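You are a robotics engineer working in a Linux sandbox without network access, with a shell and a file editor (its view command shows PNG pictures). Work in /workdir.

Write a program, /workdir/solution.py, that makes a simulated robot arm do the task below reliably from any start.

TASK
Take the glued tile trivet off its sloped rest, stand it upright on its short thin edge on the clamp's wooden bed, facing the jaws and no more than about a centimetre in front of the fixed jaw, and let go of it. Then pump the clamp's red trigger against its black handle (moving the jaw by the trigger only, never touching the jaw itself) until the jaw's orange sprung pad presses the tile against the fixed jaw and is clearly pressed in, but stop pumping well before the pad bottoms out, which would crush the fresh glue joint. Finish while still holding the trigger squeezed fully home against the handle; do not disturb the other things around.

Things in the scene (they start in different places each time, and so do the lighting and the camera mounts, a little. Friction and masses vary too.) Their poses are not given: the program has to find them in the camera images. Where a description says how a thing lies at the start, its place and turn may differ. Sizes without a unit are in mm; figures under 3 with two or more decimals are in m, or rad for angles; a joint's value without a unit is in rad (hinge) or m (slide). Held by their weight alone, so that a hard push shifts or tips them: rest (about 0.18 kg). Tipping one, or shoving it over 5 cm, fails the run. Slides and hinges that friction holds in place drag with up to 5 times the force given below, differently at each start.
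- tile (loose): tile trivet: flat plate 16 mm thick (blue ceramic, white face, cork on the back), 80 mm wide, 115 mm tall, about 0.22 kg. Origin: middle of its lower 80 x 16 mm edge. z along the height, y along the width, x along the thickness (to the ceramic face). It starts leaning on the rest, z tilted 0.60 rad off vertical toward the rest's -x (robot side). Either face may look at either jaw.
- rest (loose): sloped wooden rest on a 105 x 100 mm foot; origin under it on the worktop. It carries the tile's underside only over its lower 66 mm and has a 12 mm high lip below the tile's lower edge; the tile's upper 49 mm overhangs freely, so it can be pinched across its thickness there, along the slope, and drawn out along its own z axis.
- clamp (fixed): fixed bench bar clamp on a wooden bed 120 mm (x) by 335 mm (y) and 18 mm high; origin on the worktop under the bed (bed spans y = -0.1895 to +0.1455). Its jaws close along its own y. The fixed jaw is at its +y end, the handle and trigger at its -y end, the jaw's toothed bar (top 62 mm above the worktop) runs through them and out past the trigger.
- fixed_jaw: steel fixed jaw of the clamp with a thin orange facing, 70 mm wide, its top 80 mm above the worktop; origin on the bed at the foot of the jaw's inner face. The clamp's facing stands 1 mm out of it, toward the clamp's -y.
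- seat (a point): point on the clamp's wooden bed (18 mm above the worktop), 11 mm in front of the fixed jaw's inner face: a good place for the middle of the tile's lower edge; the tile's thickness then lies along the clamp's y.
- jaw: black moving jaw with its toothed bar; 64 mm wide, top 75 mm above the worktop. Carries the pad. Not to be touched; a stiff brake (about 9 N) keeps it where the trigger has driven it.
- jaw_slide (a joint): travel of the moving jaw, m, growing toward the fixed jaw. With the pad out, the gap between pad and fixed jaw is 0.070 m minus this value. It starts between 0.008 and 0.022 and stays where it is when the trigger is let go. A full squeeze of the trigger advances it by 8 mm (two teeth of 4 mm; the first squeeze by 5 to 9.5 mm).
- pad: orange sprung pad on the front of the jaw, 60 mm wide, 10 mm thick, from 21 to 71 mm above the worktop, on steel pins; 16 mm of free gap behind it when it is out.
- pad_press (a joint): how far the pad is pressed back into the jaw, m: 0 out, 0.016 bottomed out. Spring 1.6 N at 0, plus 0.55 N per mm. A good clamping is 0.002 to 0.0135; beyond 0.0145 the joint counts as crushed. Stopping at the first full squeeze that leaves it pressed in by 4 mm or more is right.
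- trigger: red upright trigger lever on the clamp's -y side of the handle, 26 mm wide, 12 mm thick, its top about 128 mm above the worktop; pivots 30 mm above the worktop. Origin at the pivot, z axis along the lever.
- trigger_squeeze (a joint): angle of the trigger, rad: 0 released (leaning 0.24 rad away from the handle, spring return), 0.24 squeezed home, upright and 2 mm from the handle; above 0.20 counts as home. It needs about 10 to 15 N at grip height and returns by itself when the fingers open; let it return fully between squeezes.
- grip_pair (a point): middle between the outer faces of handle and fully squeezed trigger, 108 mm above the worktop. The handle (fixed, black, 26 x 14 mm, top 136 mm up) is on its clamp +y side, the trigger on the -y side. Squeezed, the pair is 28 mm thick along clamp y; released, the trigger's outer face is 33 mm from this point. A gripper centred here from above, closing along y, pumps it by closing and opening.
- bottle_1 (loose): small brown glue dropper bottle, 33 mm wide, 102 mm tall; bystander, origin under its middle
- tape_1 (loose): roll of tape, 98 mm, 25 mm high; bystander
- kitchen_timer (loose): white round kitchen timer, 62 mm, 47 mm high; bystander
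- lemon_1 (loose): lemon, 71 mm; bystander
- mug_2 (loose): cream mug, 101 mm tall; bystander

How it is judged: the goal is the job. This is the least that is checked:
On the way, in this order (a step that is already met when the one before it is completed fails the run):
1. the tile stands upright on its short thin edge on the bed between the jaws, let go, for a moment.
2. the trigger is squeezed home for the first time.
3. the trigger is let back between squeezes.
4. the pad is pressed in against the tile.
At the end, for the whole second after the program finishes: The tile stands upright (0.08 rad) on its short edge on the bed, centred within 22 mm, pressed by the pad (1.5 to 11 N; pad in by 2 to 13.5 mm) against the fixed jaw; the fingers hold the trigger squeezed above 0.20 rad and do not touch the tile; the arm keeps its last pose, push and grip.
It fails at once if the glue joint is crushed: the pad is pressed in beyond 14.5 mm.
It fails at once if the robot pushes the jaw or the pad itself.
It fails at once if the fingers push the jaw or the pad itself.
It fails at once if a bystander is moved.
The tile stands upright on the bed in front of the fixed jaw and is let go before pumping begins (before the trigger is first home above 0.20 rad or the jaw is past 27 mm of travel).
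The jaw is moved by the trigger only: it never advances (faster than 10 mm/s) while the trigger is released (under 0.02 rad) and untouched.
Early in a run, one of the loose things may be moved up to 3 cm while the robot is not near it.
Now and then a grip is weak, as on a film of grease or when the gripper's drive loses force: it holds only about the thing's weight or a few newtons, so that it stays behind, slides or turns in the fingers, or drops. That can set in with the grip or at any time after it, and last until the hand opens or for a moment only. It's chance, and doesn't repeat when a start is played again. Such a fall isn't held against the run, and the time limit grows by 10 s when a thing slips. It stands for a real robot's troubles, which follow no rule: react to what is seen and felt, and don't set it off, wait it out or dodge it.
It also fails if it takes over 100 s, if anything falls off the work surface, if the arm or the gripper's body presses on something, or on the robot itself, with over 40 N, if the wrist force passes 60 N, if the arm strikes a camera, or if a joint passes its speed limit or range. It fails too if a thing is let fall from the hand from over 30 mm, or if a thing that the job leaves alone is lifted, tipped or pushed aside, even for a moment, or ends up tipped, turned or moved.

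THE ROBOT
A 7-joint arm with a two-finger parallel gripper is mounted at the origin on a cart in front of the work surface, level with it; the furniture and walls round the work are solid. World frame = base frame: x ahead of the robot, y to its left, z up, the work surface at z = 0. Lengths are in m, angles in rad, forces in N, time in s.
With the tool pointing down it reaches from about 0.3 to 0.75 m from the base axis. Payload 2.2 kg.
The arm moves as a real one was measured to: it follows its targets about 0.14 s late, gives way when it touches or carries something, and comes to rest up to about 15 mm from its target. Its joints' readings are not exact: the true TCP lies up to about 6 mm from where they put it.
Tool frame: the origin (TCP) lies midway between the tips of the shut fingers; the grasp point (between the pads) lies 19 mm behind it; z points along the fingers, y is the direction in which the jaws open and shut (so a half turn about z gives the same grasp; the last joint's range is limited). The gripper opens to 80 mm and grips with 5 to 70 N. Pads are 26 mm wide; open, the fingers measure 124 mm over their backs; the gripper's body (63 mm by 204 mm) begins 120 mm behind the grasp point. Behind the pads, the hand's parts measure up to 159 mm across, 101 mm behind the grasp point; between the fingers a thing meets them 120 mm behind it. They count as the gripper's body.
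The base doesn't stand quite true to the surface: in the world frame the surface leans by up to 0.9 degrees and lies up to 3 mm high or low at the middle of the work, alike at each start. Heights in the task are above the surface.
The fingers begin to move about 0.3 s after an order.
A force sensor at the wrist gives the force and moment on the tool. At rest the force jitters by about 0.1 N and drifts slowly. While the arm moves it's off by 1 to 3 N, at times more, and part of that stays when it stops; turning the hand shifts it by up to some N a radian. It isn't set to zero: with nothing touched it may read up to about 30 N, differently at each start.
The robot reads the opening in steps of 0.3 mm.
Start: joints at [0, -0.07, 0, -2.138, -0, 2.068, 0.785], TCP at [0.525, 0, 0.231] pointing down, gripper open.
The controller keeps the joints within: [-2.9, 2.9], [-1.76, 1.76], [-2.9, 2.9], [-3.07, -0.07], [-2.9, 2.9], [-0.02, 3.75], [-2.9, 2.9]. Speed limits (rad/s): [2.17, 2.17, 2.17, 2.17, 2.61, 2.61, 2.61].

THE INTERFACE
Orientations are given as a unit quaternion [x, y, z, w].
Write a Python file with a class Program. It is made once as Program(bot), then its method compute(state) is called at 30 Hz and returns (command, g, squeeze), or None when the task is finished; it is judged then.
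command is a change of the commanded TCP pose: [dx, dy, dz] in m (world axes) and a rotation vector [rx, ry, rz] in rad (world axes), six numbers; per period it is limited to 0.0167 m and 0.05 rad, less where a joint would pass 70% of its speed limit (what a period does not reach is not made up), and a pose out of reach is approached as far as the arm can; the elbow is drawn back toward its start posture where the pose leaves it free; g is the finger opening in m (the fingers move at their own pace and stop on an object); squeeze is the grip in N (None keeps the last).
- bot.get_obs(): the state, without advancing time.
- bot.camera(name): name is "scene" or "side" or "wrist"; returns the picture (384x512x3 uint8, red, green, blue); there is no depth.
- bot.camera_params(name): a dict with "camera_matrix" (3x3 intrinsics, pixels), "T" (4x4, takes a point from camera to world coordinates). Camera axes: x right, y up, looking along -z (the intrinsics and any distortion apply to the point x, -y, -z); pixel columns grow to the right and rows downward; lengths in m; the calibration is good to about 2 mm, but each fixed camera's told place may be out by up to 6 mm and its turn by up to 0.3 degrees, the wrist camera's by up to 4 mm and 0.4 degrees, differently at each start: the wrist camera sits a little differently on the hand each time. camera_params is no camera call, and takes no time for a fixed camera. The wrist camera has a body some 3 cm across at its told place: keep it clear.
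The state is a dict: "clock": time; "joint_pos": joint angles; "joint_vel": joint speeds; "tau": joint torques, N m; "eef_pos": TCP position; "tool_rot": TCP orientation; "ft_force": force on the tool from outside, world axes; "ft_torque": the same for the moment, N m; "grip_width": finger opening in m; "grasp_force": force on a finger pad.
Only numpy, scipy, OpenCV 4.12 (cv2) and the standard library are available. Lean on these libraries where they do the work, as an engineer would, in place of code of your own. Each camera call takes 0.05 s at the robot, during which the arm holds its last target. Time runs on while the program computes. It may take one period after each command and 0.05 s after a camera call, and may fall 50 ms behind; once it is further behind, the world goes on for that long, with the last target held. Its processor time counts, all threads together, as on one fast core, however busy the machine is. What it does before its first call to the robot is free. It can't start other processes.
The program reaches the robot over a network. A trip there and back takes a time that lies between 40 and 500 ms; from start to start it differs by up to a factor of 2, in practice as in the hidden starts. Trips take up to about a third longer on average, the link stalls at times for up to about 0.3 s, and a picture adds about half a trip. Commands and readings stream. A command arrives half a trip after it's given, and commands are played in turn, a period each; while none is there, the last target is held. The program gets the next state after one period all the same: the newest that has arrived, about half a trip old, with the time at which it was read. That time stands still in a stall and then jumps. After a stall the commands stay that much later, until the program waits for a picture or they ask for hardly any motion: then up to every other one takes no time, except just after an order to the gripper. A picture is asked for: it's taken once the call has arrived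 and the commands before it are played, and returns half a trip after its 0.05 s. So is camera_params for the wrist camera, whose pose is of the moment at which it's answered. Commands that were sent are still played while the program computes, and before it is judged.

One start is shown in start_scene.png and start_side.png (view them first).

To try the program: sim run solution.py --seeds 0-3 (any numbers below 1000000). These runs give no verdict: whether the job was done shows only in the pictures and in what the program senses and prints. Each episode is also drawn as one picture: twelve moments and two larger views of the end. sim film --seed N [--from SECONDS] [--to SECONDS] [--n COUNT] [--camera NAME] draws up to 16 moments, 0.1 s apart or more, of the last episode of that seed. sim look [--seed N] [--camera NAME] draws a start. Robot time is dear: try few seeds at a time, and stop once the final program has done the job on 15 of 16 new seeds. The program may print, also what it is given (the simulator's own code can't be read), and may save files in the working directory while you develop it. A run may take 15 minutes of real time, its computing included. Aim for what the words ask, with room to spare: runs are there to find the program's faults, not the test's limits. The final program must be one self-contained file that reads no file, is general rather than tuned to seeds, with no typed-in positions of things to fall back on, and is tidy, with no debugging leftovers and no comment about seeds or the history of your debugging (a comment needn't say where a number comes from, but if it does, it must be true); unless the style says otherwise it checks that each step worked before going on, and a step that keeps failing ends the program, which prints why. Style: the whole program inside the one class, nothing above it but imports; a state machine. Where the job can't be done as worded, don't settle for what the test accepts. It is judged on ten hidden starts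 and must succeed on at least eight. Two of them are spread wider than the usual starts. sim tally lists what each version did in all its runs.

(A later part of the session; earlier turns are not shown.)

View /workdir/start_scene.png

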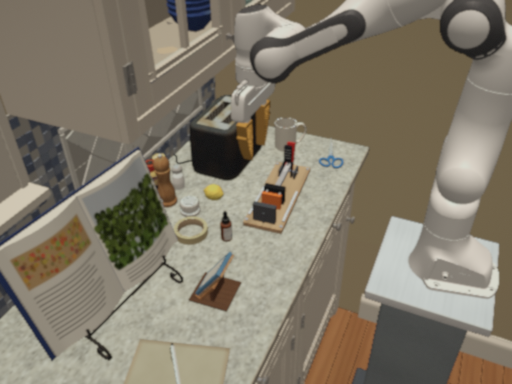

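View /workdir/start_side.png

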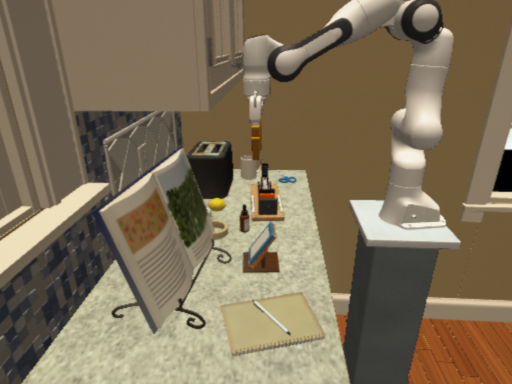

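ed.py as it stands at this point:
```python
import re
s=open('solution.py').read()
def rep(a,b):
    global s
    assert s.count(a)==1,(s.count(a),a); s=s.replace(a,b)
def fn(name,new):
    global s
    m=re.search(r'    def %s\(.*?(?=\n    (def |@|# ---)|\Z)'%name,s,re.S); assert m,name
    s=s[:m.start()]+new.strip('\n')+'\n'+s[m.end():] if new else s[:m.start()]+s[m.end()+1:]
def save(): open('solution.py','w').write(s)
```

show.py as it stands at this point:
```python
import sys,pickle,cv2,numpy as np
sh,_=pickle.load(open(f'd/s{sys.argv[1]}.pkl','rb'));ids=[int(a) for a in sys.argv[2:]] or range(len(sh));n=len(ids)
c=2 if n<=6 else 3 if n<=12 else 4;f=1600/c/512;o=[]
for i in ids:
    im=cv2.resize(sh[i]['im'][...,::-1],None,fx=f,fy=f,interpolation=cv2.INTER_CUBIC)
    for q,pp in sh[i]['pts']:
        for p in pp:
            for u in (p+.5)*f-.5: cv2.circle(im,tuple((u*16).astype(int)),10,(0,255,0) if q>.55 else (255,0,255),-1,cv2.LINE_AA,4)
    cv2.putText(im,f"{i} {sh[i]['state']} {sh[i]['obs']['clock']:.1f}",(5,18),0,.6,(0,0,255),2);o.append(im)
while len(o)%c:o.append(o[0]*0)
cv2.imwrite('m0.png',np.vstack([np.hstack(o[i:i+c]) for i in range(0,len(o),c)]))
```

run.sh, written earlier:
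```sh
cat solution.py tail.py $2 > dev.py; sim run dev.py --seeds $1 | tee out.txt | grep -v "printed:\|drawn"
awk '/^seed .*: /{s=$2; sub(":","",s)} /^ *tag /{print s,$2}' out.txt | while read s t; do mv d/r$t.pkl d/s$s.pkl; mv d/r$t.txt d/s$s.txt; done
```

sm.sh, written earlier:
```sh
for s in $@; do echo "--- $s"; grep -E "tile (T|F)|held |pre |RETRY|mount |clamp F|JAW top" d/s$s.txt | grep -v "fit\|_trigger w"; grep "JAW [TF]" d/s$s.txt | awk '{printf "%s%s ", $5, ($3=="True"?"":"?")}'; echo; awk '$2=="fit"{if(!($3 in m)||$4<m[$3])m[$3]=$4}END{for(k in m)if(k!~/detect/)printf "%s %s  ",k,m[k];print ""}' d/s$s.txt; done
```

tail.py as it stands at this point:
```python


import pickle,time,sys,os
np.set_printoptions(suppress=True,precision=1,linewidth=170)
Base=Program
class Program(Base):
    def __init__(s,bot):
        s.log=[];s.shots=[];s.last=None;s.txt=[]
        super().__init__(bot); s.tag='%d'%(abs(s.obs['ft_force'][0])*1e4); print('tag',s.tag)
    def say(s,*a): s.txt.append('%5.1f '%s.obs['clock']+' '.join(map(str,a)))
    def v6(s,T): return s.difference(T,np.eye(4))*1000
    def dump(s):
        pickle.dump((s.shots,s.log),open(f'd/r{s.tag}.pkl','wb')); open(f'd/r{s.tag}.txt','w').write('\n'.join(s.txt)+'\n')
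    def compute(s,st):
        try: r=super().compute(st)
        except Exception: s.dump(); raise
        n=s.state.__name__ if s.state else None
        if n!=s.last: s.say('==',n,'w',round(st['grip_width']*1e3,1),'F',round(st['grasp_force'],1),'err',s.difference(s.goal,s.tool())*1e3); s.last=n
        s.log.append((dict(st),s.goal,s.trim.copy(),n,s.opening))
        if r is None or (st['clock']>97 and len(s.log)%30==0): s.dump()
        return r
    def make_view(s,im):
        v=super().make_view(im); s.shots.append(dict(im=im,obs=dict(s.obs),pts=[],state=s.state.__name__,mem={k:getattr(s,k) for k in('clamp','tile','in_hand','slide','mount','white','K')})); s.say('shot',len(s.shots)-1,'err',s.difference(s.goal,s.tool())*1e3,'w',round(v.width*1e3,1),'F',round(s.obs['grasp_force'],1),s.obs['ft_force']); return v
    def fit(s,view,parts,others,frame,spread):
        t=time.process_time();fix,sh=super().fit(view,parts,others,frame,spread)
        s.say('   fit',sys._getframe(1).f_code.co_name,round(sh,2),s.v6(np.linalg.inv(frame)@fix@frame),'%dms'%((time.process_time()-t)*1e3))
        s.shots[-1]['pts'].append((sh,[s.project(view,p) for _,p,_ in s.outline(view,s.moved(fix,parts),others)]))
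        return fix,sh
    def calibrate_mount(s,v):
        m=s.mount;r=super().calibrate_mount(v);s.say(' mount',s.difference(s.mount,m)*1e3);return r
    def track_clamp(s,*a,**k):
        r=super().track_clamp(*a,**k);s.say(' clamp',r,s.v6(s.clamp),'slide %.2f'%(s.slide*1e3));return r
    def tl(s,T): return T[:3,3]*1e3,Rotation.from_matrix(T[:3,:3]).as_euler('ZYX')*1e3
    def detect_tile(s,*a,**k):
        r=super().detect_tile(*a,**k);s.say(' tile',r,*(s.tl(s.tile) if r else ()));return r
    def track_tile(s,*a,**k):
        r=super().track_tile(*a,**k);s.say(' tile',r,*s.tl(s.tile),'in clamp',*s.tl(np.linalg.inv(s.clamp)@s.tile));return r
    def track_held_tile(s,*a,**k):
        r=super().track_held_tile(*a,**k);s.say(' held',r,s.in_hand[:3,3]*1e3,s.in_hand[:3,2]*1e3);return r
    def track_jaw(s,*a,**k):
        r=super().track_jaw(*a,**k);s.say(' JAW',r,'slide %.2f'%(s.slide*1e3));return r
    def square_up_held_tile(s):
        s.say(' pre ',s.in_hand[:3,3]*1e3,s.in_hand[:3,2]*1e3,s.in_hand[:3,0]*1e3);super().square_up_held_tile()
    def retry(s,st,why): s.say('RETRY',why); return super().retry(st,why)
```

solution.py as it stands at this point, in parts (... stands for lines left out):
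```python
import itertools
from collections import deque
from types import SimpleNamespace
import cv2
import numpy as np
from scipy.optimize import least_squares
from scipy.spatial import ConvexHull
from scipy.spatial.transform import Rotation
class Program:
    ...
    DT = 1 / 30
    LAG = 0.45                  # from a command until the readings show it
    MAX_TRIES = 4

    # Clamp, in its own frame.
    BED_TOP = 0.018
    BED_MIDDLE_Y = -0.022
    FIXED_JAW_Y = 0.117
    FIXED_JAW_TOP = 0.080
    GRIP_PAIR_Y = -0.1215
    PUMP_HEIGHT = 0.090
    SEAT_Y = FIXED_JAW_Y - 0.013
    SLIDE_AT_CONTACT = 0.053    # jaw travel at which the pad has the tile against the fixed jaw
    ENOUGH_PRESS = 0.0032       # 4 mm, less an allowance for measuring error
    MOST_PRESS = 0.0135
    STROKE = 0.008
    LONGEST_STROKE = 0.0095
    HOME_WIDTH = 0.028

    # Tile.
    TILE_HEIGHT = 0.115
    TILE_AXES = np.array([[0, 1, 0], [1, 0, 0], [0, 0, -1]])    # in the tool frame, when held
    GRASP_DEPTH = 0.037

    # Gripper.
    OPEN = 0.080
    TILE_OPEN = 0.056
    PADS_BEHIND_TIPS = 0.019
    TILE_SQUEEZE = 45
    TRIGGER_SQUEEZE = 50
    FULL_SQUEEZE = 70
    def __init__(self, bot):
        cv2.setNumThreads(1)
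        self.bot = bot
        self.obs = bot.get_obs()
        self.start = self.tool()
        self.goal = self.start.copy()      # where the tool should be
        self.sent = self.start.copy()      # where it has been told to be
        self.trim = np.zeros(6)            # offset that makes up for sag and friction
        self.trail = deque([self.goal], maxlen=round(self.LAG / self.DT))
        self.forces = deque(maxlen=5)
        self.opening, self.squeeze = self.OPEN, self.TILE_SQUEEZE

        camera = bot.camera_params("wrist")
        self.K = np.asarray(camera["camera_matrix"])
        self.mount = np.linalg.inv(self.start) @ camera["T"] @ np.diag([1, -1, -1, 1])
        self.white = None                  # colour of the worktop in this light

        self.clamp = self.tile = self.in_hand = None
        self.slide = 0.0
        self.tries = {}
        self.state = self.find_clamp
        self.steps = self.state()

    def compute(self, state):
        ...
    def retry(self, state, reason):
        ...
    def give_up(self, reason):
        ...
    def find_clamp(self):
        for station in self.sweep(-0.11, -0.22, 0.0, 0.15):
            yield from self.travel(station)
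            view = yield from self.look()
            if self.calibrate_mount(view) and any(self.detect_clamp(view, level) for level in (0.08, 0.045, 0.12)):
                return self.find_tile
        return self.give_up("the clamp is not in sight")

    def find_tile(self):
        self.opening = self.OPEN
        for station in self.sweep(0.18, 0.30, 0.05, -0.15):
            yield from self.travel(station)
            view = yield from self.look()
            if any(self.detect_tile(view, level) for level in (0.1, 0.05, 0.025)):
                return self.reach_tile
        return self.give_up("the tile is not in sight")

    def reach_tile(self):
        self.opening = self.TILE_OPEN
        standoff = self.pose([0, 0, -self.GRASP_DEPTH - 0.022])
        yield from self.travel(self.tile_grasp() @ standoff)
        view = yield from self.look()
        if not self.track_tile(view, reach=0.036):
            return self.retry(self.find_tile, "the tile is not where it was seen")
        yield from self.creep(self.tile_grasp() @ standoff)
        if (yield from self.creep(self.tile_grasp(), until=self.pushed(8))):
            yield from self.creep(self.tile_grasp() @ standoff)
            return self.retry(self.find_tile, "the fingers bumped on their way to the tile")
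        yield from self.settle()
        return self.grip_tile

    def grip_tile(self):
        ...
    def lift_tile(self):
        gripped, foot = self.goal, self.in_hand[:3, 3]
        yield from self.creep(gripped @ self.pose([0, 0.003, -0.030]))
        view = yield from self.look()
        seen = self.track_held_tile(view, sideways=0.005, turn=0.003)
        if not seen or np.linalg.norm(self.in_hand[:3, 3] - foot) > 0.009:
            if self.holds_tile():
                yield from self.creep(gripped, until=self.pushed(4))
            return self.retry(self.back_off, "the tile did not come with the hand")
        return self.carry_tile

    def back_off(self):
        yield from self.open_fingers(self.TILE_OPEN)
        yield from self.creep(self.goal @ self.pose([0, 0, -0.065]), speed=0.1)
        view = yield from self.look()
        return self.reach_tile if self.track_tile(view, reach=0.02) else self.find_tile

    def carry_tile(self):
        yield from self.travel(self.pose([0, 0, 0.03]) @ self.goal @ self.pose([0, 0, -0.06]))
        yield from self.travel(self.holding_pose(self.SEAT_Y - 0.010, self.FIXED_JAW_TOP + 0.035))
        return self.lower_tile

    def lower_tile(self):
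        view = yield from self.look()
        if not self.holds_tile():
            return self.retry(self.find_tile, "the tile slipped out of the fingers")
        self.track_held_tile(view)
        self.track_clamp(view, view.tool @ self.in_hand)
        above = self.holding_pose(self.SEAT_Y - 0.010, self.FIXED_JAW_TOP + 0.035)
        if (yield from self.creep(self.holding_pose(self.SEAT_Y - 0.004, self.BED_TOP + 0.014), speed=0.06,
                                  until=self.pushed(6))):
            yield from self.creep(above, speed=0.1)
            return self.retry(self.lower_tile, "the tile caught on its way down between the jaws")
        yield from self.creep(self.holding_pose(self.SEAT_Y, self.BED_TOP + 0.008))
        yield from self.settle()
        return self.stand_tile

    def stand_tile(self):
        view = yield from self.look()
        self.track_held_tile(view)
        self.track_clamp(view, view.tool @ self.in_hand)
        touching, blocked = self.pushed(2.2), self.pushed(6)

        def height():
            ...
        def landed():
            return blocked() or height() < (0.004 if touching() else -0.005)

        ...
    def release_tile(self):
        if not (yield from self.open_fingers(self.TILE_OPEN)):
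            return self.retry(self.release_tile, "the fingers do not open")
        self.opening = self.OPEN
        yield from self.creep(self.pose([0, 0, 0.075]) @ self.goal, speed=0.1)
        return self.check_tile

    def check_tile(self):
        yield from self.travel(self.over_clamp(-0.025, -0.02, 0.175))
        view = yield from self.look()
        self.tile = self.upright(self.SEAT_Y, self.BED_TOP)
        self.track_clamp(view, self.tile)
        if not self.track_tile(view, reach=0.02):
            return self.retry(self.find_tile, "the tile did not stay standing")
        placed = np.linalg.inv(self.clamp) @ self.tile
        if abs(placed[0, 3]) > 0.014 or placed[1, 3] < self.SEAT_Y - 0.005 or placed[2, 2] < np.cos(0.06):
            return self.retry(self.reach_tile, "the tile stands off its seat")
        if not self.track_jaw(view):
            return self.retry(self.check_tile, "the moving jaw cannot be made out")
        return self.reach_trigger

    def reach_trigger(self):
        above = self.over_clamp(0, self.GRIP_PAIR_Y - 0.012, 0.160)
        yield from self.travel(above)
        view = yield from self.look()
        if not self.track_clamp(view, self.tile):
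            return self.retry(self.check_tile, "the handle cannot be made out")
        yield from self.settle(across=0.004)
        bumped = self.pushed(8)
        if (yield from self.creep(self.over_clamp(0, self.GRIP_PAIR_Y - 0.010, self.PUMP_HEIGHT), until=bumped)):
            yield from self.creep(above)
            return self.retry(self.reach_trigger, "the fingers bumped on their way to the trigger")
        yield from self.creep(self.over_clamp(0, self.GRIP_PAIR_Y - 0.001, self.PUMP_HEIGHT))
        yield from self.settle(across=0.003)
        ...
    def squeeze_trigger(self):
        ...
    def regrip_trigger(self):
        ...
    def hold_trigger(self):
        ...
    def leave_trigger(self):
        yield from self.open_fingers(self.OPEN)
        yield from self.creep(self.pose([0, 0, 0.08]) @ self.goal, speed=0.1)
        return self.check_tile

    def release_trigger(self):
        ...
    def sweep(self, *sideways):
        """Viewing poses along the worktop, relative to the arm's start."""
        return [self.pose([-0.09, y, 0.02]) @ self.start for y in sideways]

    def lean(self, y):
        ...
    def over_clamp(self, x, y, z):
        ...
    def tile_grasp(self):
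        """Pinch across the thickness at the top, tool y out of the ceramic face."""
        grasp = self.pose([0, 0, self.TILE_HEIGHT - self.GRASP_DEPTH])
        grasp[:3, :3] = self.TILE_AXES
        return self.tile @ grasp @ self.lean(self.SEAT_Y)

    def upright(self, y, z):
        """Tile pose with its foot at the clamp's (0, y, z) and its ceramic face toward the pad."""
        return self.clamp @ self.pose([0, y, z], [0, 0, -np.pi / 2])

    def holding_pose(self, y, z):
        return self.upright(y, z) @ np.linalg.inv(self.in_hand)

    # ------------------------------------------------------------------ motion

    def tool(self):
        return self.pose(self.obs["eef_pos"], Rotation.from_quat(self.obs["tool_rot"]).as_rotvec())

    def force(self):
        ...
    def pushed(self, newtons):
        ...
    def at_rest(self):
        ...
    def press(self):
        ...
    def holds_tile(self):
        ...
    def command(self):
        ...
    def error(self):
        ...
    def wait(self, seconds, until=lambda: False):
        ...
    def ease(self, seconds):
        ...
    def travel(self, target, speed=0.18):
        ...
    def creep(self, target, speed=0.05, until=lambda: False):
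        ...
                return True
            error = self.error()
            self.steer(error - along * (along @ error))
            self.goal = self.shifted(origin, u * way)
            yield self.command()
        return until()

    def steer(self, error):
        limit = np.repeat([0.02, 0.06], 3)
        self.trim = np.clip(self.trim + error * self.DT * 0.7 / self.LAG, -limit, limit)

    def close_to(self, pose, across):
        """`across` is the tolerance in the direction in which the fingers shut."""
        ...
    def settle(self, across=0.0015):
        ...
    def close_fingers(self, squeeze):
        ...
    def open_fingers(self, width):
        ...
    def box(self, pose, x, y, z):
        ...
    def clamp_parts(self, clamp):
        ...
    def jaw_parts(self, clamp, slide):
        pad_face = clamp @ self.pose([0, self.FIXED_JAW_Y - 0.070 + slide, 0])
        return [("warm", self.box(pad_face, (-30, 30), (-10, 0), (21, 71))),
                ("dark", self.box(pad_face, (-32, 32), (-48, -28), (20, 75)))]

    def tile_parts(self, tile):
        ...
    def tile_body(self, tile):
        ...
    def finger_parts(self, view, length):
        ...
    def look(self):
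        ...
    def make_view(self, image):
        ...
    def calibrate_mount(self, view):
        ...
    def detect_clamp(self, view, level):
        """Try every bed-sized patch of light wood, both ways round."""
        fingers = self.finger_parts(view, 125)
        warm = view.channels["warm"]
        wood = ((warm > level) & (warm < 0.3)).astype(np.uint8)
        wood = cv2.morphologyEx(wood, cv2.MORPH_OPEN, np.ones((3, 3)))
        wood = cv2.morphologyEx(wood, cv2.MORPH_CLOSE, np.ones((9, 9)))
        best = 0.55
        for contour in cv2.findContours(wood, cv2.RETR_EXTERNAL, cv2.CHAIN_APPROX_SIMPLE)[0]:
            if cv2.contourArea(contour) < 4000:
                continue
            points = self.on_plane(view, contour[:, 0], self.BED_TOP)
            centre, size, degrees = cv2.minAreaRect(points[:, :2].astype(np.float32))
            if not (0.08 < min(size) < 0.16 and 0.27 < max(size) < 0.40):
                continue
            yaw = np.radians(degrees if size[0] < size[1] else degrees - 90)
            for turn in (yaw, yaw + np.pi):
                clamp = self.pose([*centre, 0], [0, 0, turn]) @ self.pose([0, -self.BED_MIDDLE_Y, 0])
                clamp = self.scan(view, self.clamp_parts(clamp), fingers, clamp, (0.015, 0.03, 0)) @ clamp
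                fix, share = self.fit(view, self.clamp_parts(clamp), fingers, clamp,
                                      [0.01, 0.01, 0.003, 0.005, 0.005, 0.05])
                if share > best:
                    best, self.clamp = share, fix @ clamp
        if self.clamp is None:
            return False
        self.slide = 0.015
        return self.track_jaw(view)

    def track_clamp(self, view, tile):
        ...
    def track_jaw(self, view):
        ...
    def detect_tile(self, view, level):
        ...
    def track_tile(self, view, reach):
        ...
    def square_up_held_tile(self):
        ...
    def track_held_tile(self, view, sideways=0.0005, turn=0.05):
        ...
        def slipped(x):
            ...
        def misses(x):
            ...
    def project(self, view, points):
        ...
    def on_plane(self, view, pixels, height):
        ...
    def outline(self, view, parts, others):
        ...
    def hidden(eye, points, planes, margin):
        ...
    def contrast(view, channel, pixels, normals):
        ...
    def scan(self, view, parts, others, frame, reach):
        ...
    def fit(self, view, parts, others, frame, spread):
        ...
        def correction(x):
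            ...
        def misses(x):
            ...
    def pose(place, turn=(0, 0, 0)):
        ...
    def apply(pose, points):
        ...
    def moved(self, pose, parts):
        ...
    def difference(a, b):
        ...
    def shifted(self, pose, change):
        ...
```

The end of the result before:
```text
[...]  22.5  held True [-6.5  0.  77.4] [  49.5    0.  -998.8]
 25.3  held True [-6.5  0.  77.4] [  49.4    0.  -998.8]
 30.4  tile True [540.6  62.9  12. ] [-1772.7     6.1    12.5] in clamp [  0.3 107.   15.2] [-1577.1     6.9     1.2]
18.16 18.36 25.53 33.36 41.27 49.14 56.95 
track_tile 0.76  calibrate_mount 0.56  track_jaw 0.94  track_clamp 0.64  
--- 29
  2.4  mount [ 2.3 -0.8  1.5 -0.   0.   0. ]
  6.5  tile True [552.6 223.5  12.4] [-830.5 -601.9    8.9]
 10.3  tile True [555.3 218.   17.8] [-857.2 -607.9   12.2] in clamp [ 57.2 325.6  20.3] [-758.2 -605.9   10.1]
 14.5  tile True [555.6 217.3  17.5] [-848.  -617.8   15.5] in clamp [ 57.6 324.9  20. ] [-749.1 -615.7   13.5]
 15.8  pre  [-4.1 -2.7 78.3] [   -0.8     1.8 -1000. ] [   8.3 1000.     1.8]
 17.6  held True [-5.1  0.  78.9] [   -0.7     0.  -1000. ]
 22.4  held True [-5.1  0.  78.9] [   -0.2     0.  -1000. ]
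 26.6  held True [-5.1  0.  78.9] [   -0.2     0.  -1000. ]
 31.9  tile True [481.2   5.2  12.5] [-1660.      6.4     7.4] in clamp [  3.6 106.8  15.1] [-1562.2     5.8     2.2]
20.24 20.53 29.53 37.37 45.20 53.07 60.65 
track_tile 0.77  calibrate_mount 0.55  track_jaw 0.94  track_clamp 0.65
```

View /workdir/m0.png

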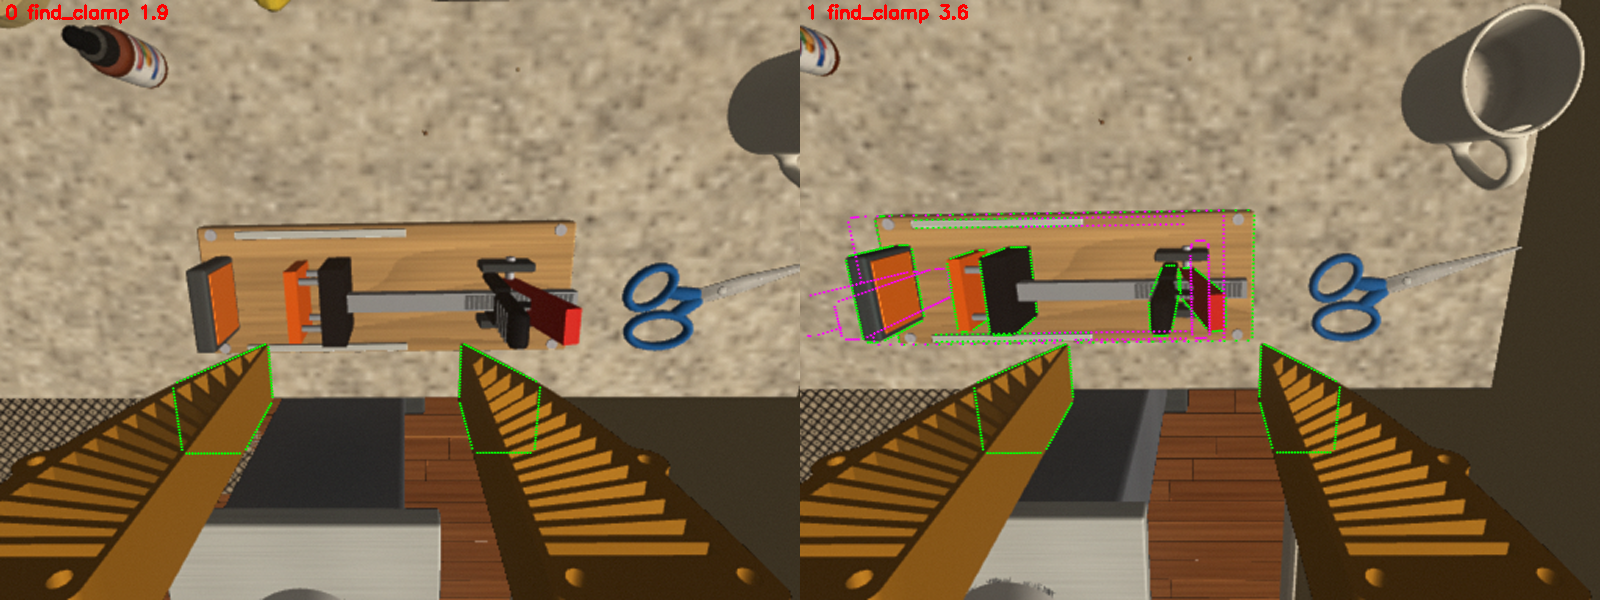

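```bash
cd /workdir; cat > e3.py <<'E'
from ed import *
rep("        wood = cv2.morphologyEx(wood, cv2.MORPH_OPEN, np.ones((3, 3)))\n","""        for _, corners in fingers:
            cv2.fillConvexPoly(wood, cv2.convexHull(self.project(view, corners).astype(np.int32)), 0)
        wood = cv2.morphologyEx(wood, cv2.MORPH_OPEN, np.ones((3, 3)))
""")
rep("[-0.09, y, 0.02]","[-0.10, y, 0.02]")
fn('find_tile','''
    def find_tile(self):
        self.opening = self.OPEN
        for station in self.sweep(0.18, 0.30, 0.05, -0.15):
            yield from self.travel(station)
            view = yield from self.look()
            if any(self.detect_tile(view, level) for level in (0.1, 0.05, 0.025)):
                if self.tile[2, 2] < 0.4:
                    return self.give_up("the tile lies flat, and is too wide to be picked up that way")
                return self.reach_tile
        return self.give_up("the tile's white face is not in sight")
''')
fn('carry_tile','''
    def carry_tile(self):
        yield from self.travel(self.pose([0, 0, 0.03]) @ self.goal @ self.pose([0, 0, -0.06]))
        if not self.holds_tile():
            return self.retry(self.find_tile, "the tile slipped out of the fingers")
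        yield from self.travel(self.over_gap())
        return self.lower_tile
''')
fn('lower_tile','''
    def lower_tile(self):
        view = yield from self.look()
        if not self.holds_tile():
            return self.retry(self.release_tile, "the tile slipped out of the fingers")
        self.track_held_tile(view)
        self.track_clamp(view, view.tool @ self.in_hand)
        bumped = self.pushed(6)
        if (yield from self.creep(self.holding_pose(self.SEAT_Y - 0.004, self.BED_TOP + 0.014), speed=0.06,
                                  until=lambda: bumped() or not self.holds_tile())):
            yield from self.creep(self.over_gap(), speed=0.1)
            return self.retry(self.lower_tile, "the tile did not go down between the jaws")
        yield from self.creep(self.holding_pose(self.SEAT_Y, self.BED_TOP + 0.008))
        yield from self.settle()
        return self.stand_tile
''')
rep("return blocked() or height()","return blocked() or not self.holds_tile() or height()")
rep("        yield from self.creep(self.pose([0, 0, 0.075]) @ self.goal, speed=0.1)\n","        yield from self.rise()\n")
rep("        yield from self.creep(self.pose([0, 0, 0.08]) @ self.goal, speed=0.1)\n","        yield from self.rise()\n")
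rep("    def steer(self, error):",'''    def rise(self):
        yield from self.creep(self.pose([0, 0, max(0, self.CLEAR_HEIGHT - self.goal[2, 3])]) @ self.goal, speed=0.1)

    def steer(self, error):''')
rep("    PUMP_HEIGHT = 0.090\n","    PUMP_HEIGHT = 0.090         # of the fingertips\n    CLEAR_HEIGHT = 0.170        # fingertips clear of the handle and the standing tile\n")
rep("    def holding_pose(self, y, z):\n        return self.upright(y, z) @ np.linalg.inv(self.in_hand)\n",'''    def toppled(self):
        """Poses in which the tile may have come to lean on the fixed jaw or on the pad."""
        supports = ((1, self.FIXED_JAW_Y, self.FIXED_JAW_TOP), (-1, self.PAD_Y + self.slide, self.PAD_TOP))
        for (side, y, top), angle in itertools.product(supports, np.arange(0.08, 0.7, 0.08)):
            foot = y - side * ((top - self.BED_TOP) * np.tan(angle) + self.TILE_THICKNESS / 2 * np.cos(angle))
            height = self.BED_TOP + self.TILE_THICKNESS / 2 * np.sin(angle)
            yield self.upright(foot, height) @ self.pose([0, 0, 0], [0, -side * angle, 0])

    def holding_pose(self, y, z):
        return self.upright(y, z) @ np.linalg.inv(self.in_hand)

    def over_gap(self):
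        return self.holding_pose(self.SEAT_Y - 0.010, self.FIXED_JAW_TOP + 0.035)
''')
rep("self.FIXED_JAW_Y - 0.070 + slide","self.PAD_Y + slide")
rep("    GRIP_PAIR_Y =","    PAD_Y = FIXED_JAW_Y - 0.070  # at no jaw travel\n    PAD_TOP = 0.071\n    GRIP_PAIR_Y =")
rep("    TILE_HEIGHT = 0.115\n","    TILE_HEIGHT = 0.115\n    TILE_THICKNESS = 0.016\n")
rep("    GRASP_DEPTH = 0.037\n","    GRASP_DEPTH = 0.037\n    SHALLOW_GRASP_DEPTH = 0.024  # clears the jaws when the tile leans on one\n")
rep("-self.GRASP_DEPTH - 0.022","-self.depth - 0.022")
rep("self.TILE_HEIGHT - self.GRASP_DEPTH","self.TILE_HEIGHT - self.depth")
rep("        self.slide = 0.0\n","        self.slide = 0.0                   # travel of the moving jaw\n        self.depth = self.GRASP_DEPTH\n")
fn('check_tile','''
    def check_tile(self):
        yield from self.travel(self.over_clamp(-0.025, -0.02, self.CLEAR_HEIGHT))
        view = yield from self.look()
        seated = self.upright(self.SEAT_Y, self.BED_TOP)
        self.track_clamp(view, seated)
        share, self.tile = self.match_tile(view, seated, reach=0.026, tilt=0.01)
        if share < 0.8:
            matches = [self.match_tile(view, guess, reach=0.016, tilt=0.03) for guess in self.toppled()]
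            share, self.tile = max(matches + [(share, self.tile)], key=lambda match: match[0])
        if share < 0.6:
            return self.retry(self.find_tile, "the tile is not between the jaws")
        placed = np.linalg.inv(self.clamp) @ self.tile
        if placed[2, 2] < np.cos(0.06):
            self.depth = self.SHALLOW_GRASP_DEPTH
            return self.retry(self.reach_tile, "the tile leans on a jaw")
        if abs(placed[0, 3]) > 0.014 or placed[1, 3] < self.SEAT_Y - 0.005:
            return self.retry(self.reach_tile, "the tile stands off its seat")
        if not self.track_jaw(view):
            return self.retry(self.check_tile, "the moving jaw cannot be made out")
        return self.reach_trigger
''')
fn('track_tile','''
    def match_tile(self, view, guess, reach, tilt):
        """The share of the outline that fits and the tile's pose, searching around a guess."""
        others = (self.finger_parts(view, 125) + self.clamp_parts(self.clamp)[3:]
                  + self.jaw_parts(self.clamp, self.slide))
        tile = self.scan(view, self.tile_parts(guess), others, np.eye(4), (reach, reach, 0.004)) @ guess
        fix, share = self.fit(view, self.tile_parts(tile), others, self.pose(tile[:3, 3]),
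                              [0.005, 0.005, 0.003, tilt, tilt, 0.03])
        return share, fix @ tile

    def track_tile(self, view, reach):
        share, tile = self.match_tile(view, self.tile, reach, tilt=0.003)
        if share < 0.55:
            return False
        self.tile = tile
        return True
''')
save()
E
python3 e3.py; cat >> tail.py <<'E'
    def check_tile(s):
        r=yield from super().check_tile(); s.say(' tile T placed',*s.tl(np.linalg.inv(s.clamp)@s.tile)); return r
E
cat > ik.py <<'E'
import numpy as np,itertools,pickle
from solution import Program as P
np.set_printoptions(precision=2,suppress=True,linewidth=160)
a=[0,0,0,.0825,-.0825,0,.088];d=[.333,0,.316,0,.384,0,0];al=np.array([0,-1,1,1,-1,1,1])*np.pi/2
def fk(q,E=np.eye(4)):
    T=np.eye(4);F=[]
    for i in range(7): T=T@P.pose([a[i],0,0],[al[i],0,0])@P.pose([0,0,d[i]],[0,0,q[i]]);F.append(T)
    T=T@E;return T,np.array([np.r_[np.cross(f[:3,2],T[:3,3]-f[:3,3]),f[:3,2]] for f in F]).T
q0=np.array([0,-.069,0,-2.1374,0,2.068,.785]);S=P.pose([.525,0,.2308],[np.pi,0,0]);E=np.linalg.inv(fk(q0)[0])@S
p=P.__new__(P);p.start=S;p.clamp=P.pose([.47,-.1,0]);p.depth=.037
for x,y,w in [(.494,.38,.357)]+list(itertools.product((.44,.6),(.1,.4),(-1.6,-.6,.5))):
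    p.tile=P.pose([x,y,.015],[0,0,w])@P.pose([0,0,0],[0,-.6,0]);g=p.tile_grasp();p.in_hand=np.linalg.inv(g)@p.tile
    q=q0.copy();c=S;Q=[]
    for t in [p.sweep(.18)[0],g@P.pose([0,0,-.06]),g,P.pose([0,0,.03])@g@P.pose([0,0,-.09]),p.over_gap()]:
        way=P.difference(t,c)
        for u in p.ease(.3+max(np.linalg.norm(way[:3])/.18,np.linalg.norm(way[3:])/.8)):
            T,J=fk(q,E);Ji=np.linalg.pinv(J);q=q+Ji@P.difference(p.shifted(c,u*way),T)+(np.eye(7)-Ji@J)@(q0-q)*.05;Q.append(q)
        c=t
    Q=np.array(Q);print(x,y,w,Q.min(0),Q.max(0),(abs(np.diff(Q,axis=0)).max()*30).round(2))
q=np.array([l[0]['joint_pos'] for l in pickle.load(open('d/s28.pkl','rb'))[1]]);print(q.min(0),q.max(0))
E
python3 ik.py
cat > inj1.py <<'E'
    def stand_tile(s):
        if not hasattr(s,'did'):
            s.did=1; sg=1 if int(s.tag)%2 else -1; s.say('RETRY inject lean',sg)
            yield from s.creep(s.upright(s.SEAT_Y-(.016 if sg>0 else .003),s.BED_TOP+.004)@s.pose([0,.006,0],[0,-sg*.2,0])@np.linalg.inv(s.in_hand))
            yield from s.settle()
            return s.release_tile
        return (yield from super().stand_tile())
E
bash run.sh 29 inj1.py; bash run.sh 27 inj1.py; bash sm.sh 29 27; cp $(grep drawn out.txt | awk '{print $NF}') m1.png; python3 show.py 27 7 8 9 10 12 13
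```

View /workdir/m0.png

```text
0.494 0.38 0.357 [ 0.   -0.39 -0.02 -2.74 -1.69  2.03  0.29] [ 0.42  0.17  0.46 -2.14  0.07  3.01  1.13] 1.76
0.44 0.1 -1.6 [ 0.   -0.28 -0.06 -2.38 -0.57  1.72  0.78] [ 0.48  0.27  0.37 -1.98  0.07  2.18  1.77] 1.04
0.44 0.1 -0.6 [-0.02 -0.59 -0.02 -2.87 -1.12  2.03  0.78] [ 0.34 -0.07  0.55 -2.14  0.07  2.66  1.34] 1.02
0.44 0.1 0.5 [-2.19 -1.16 -0.84 -3.21 -2.33  2.03 -0.91] [ 0.53 -0.07  1.44 -1.85  0.07  4.72  3.  ] 8.03
0.44 0.4 -1.6 [ -25.28 -213.34 -451.24  -74.28  -78.2   -15.3  -157.71] [607.07   3.98  35.19 168.99 123.37 216.39  29.7 ] 18970.56
0.44 0.4 -0.6 [ 0.   -0.28 -0.02 -2.48 -0.88  1.93  0.78] [ 0.81  0.39  0.53 -1.96  0.07  2.25  1.46] 0.86
0.44 0.4 0.5 [-0.03 -0.49 -0.02 -2.85 -1.86  2.03  0.14] [ 0.58  0.12  0.68 -2.14  0.07  3.15  1.17] 2.81
0.6 0.1 -1.6 [ 0.   -0.28 -0.07 -2.38 -0.54  1.62  0.78] [ 0.59  0.63  0.28 -1.39  0.07  2.18  1.53] 1.02
0.6 0.1 -0.6 [ 0.   -0.28 -0.02 -2.46 -1.21  2.03  0.78] [ 0.25  0.18  0.3  -2.14  0.07  2.6   1.21] 1.06
0.6 0.1 0.5 [ 0.   -0.56 -2.16 -2.79 -0.75  2.03 -1.06] [ 2.08 -0.07  0.22 -2.14  0.07  3.34  1.13] 2.12
0.6 0.4 -1.6 [-106.07 -107.38  -40.54  -48.08  -68.02   -3.38 -114.64] [ 57.97   3.97  38.41 166.04  54.09 146.17  33.01] 3780.19
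0.6 0.4 -0.6 [ 0.   -0.28 -0.03 -2.38 -0.84  1.99  0.78] [ 0.81  0.61  0.39 -1.64  0.07  2.25  1.28] 0.83
0.6 0.4 0.5 [-0.   -0.28 -0.01 -2.57 -1.33  2.03 -0.29] [ 0.45  0.38  0.38 -2.14  0.07  3.16  1.13] 1.57
[-0.33 -0.32 -0.18 -2.7  -1.93  2.03  0.45] [ 0.52  0.18  0.29 -2.14  0.06  3.07  1.32]
seed 29: ran (72.04 s, 1.35 s of it while the program computed)
  peaks (forces smoothed over 0.04 s; joint_speed as a share of its limit): {'wrist_N': 8.74, 'joint_speed': 0.35}
    tag 32487
    Trying again: the tile leans on a jaw.
    Done: trigger held home, pad pressed in by about 7.5 mm.
1 run
seed 27: ran (41.47 s, 1.1 s of it while the program computed)
  peaks (forces smoothed over 0.04 s; joint_speed as a share of its limit): {'wrist_N': 3.26, 'joint_speed': 0.37}
    tag 12176
    Trying again: the tile is not between the jaws.
    Stopped: the tile's white face is not in sight.
1 run
--- 29
  2.4  mount [ 2.7 -0.9 -0.  -0.   0.   0. ]
  6.6  tile True [553.3 223.3  13.6] [-828.5 -603.5    7.9]
 10.3  tile True [554.8 218.8  18.5] [-853.2 -605.7   10. ] in clamp [ 56.1 326.2  19.6] [-754.3 -603.8    8.3]
 14.4  tile True [554.7 218.7  18.7] [-848.7 -611.7   10.8] in clamp [ 56.1 326.1  19.8] [-749.8 -609.9    9.2]
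 15.8  pre  [-3.8 -2.9 77.5] [    3.9     5.3 -1000. ] [   3.5 1000.     5.3]
 17.6  held True [-3.8  0.  76.7] [    3.9     0.  -1000. ]
 22.4  held True [-4.7  0.  76.9] [  13.7    0.  -999.9]
 24.5 RETRY inject lean 1
 29.4 RETRY the tile leans on a jaw
 29.4  tile T placed [ 7.2 95.3 16.5] [-1574.2  -231.2     5.9]
 32.3  tile True [484.   -8.5  15.8] [-1691.7  -229.5    10. ] in clamp [ 7.3 93.5 17. ] [-1592.5  -229.4     7.5]
 34.8  tile True [484.1  -8.1  16.1] [-1698.3  -227.2    11. ] in clamp [ 7.4 93.9 17.3] [-1599.2  -227.1     8.6]
 36.9  pre  [-4.7 -0.3 89.5] [   -3.1     7.2 -1000. ] [  -0.  1000.     7.2]
 38.6  held True [-2.9  0.  86.6] [   -3.2     0.  -1000. ]
 41.4  held True [-2.7  0.  86.6] [   -4.4     0.  -1000. ]
 44.8  held True [-1.2  0.  88.9] [ -18.7    0.  -999.8]
 49.9  tile T placed [  1.7 106.7  15.4] [-1561.     11.4     2.8]
20.24 20.47 29.57 37.31 45.26 52.99 60.50 
calibrate_mount 0.55  track_jaw 0.94  track_clamp 0.65  match_tile 0.33  
--- 27
  2.1  mount [-0.2 -3.1 -1.7  0.   0.  -0. ]
  6.4  tile True [529.6 127.   13.3] [-1155.9  -603.9     6.4]
  9.7  tile True [530.9 125.3  18.6] [-1185.1  -606.5     8.2] in clamp [ 82.1 227.4  23.2] [-1037.7  -602.      9.3]
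 13.1  tile True [530.9 125.4  17.8] [-1177.6  -610.1     9.6] in clamp [ 82.1 227.5  22.4] [-1030.2  -605.7    10.7]
 14.4  pre  [-2.  -0.  75.8] [   -4.6     2.  -1000. ] [   6.4 1000.     2. ]
 15.9  held True [-2.2  0.  75.5] [   -4.6     0.  -1000. ]
 20.2  held True [-2.2  0.  75.5] [   -4.6     0.  -1000. ]
 22.2 RETRY inject lean -1
 27.5 RETRY the tile is not between the jaws
 27.5  tile T placed [ 1.4 87.1 21.4] [-1572.2   416.1   -30.5]
 32.0  tile False
 32.0  tile False
 32.0  tile False
 34.1  tile False
 34.1  tile False
 34.1  tile False
 36.6  tile False
 36.6  tile False
 36.6  tile False
 40.1  tile False
 40.1  tile False
 40.1  tile False
17.55 
calibrate_mount 0.53  track_jaw 0.92  track_clamp 0.63  match_tile 0.09  
Traceback (most recent call last):
  File "/workdir/show.py", line 5, in <module>
    im=cv2.resize(sh[i]['im'][...,::-1],None,fx=f,fy=f,interpolation=cv2.INTER_CUBIC)
                  ~~^^^
IndexError: list index out of range
```

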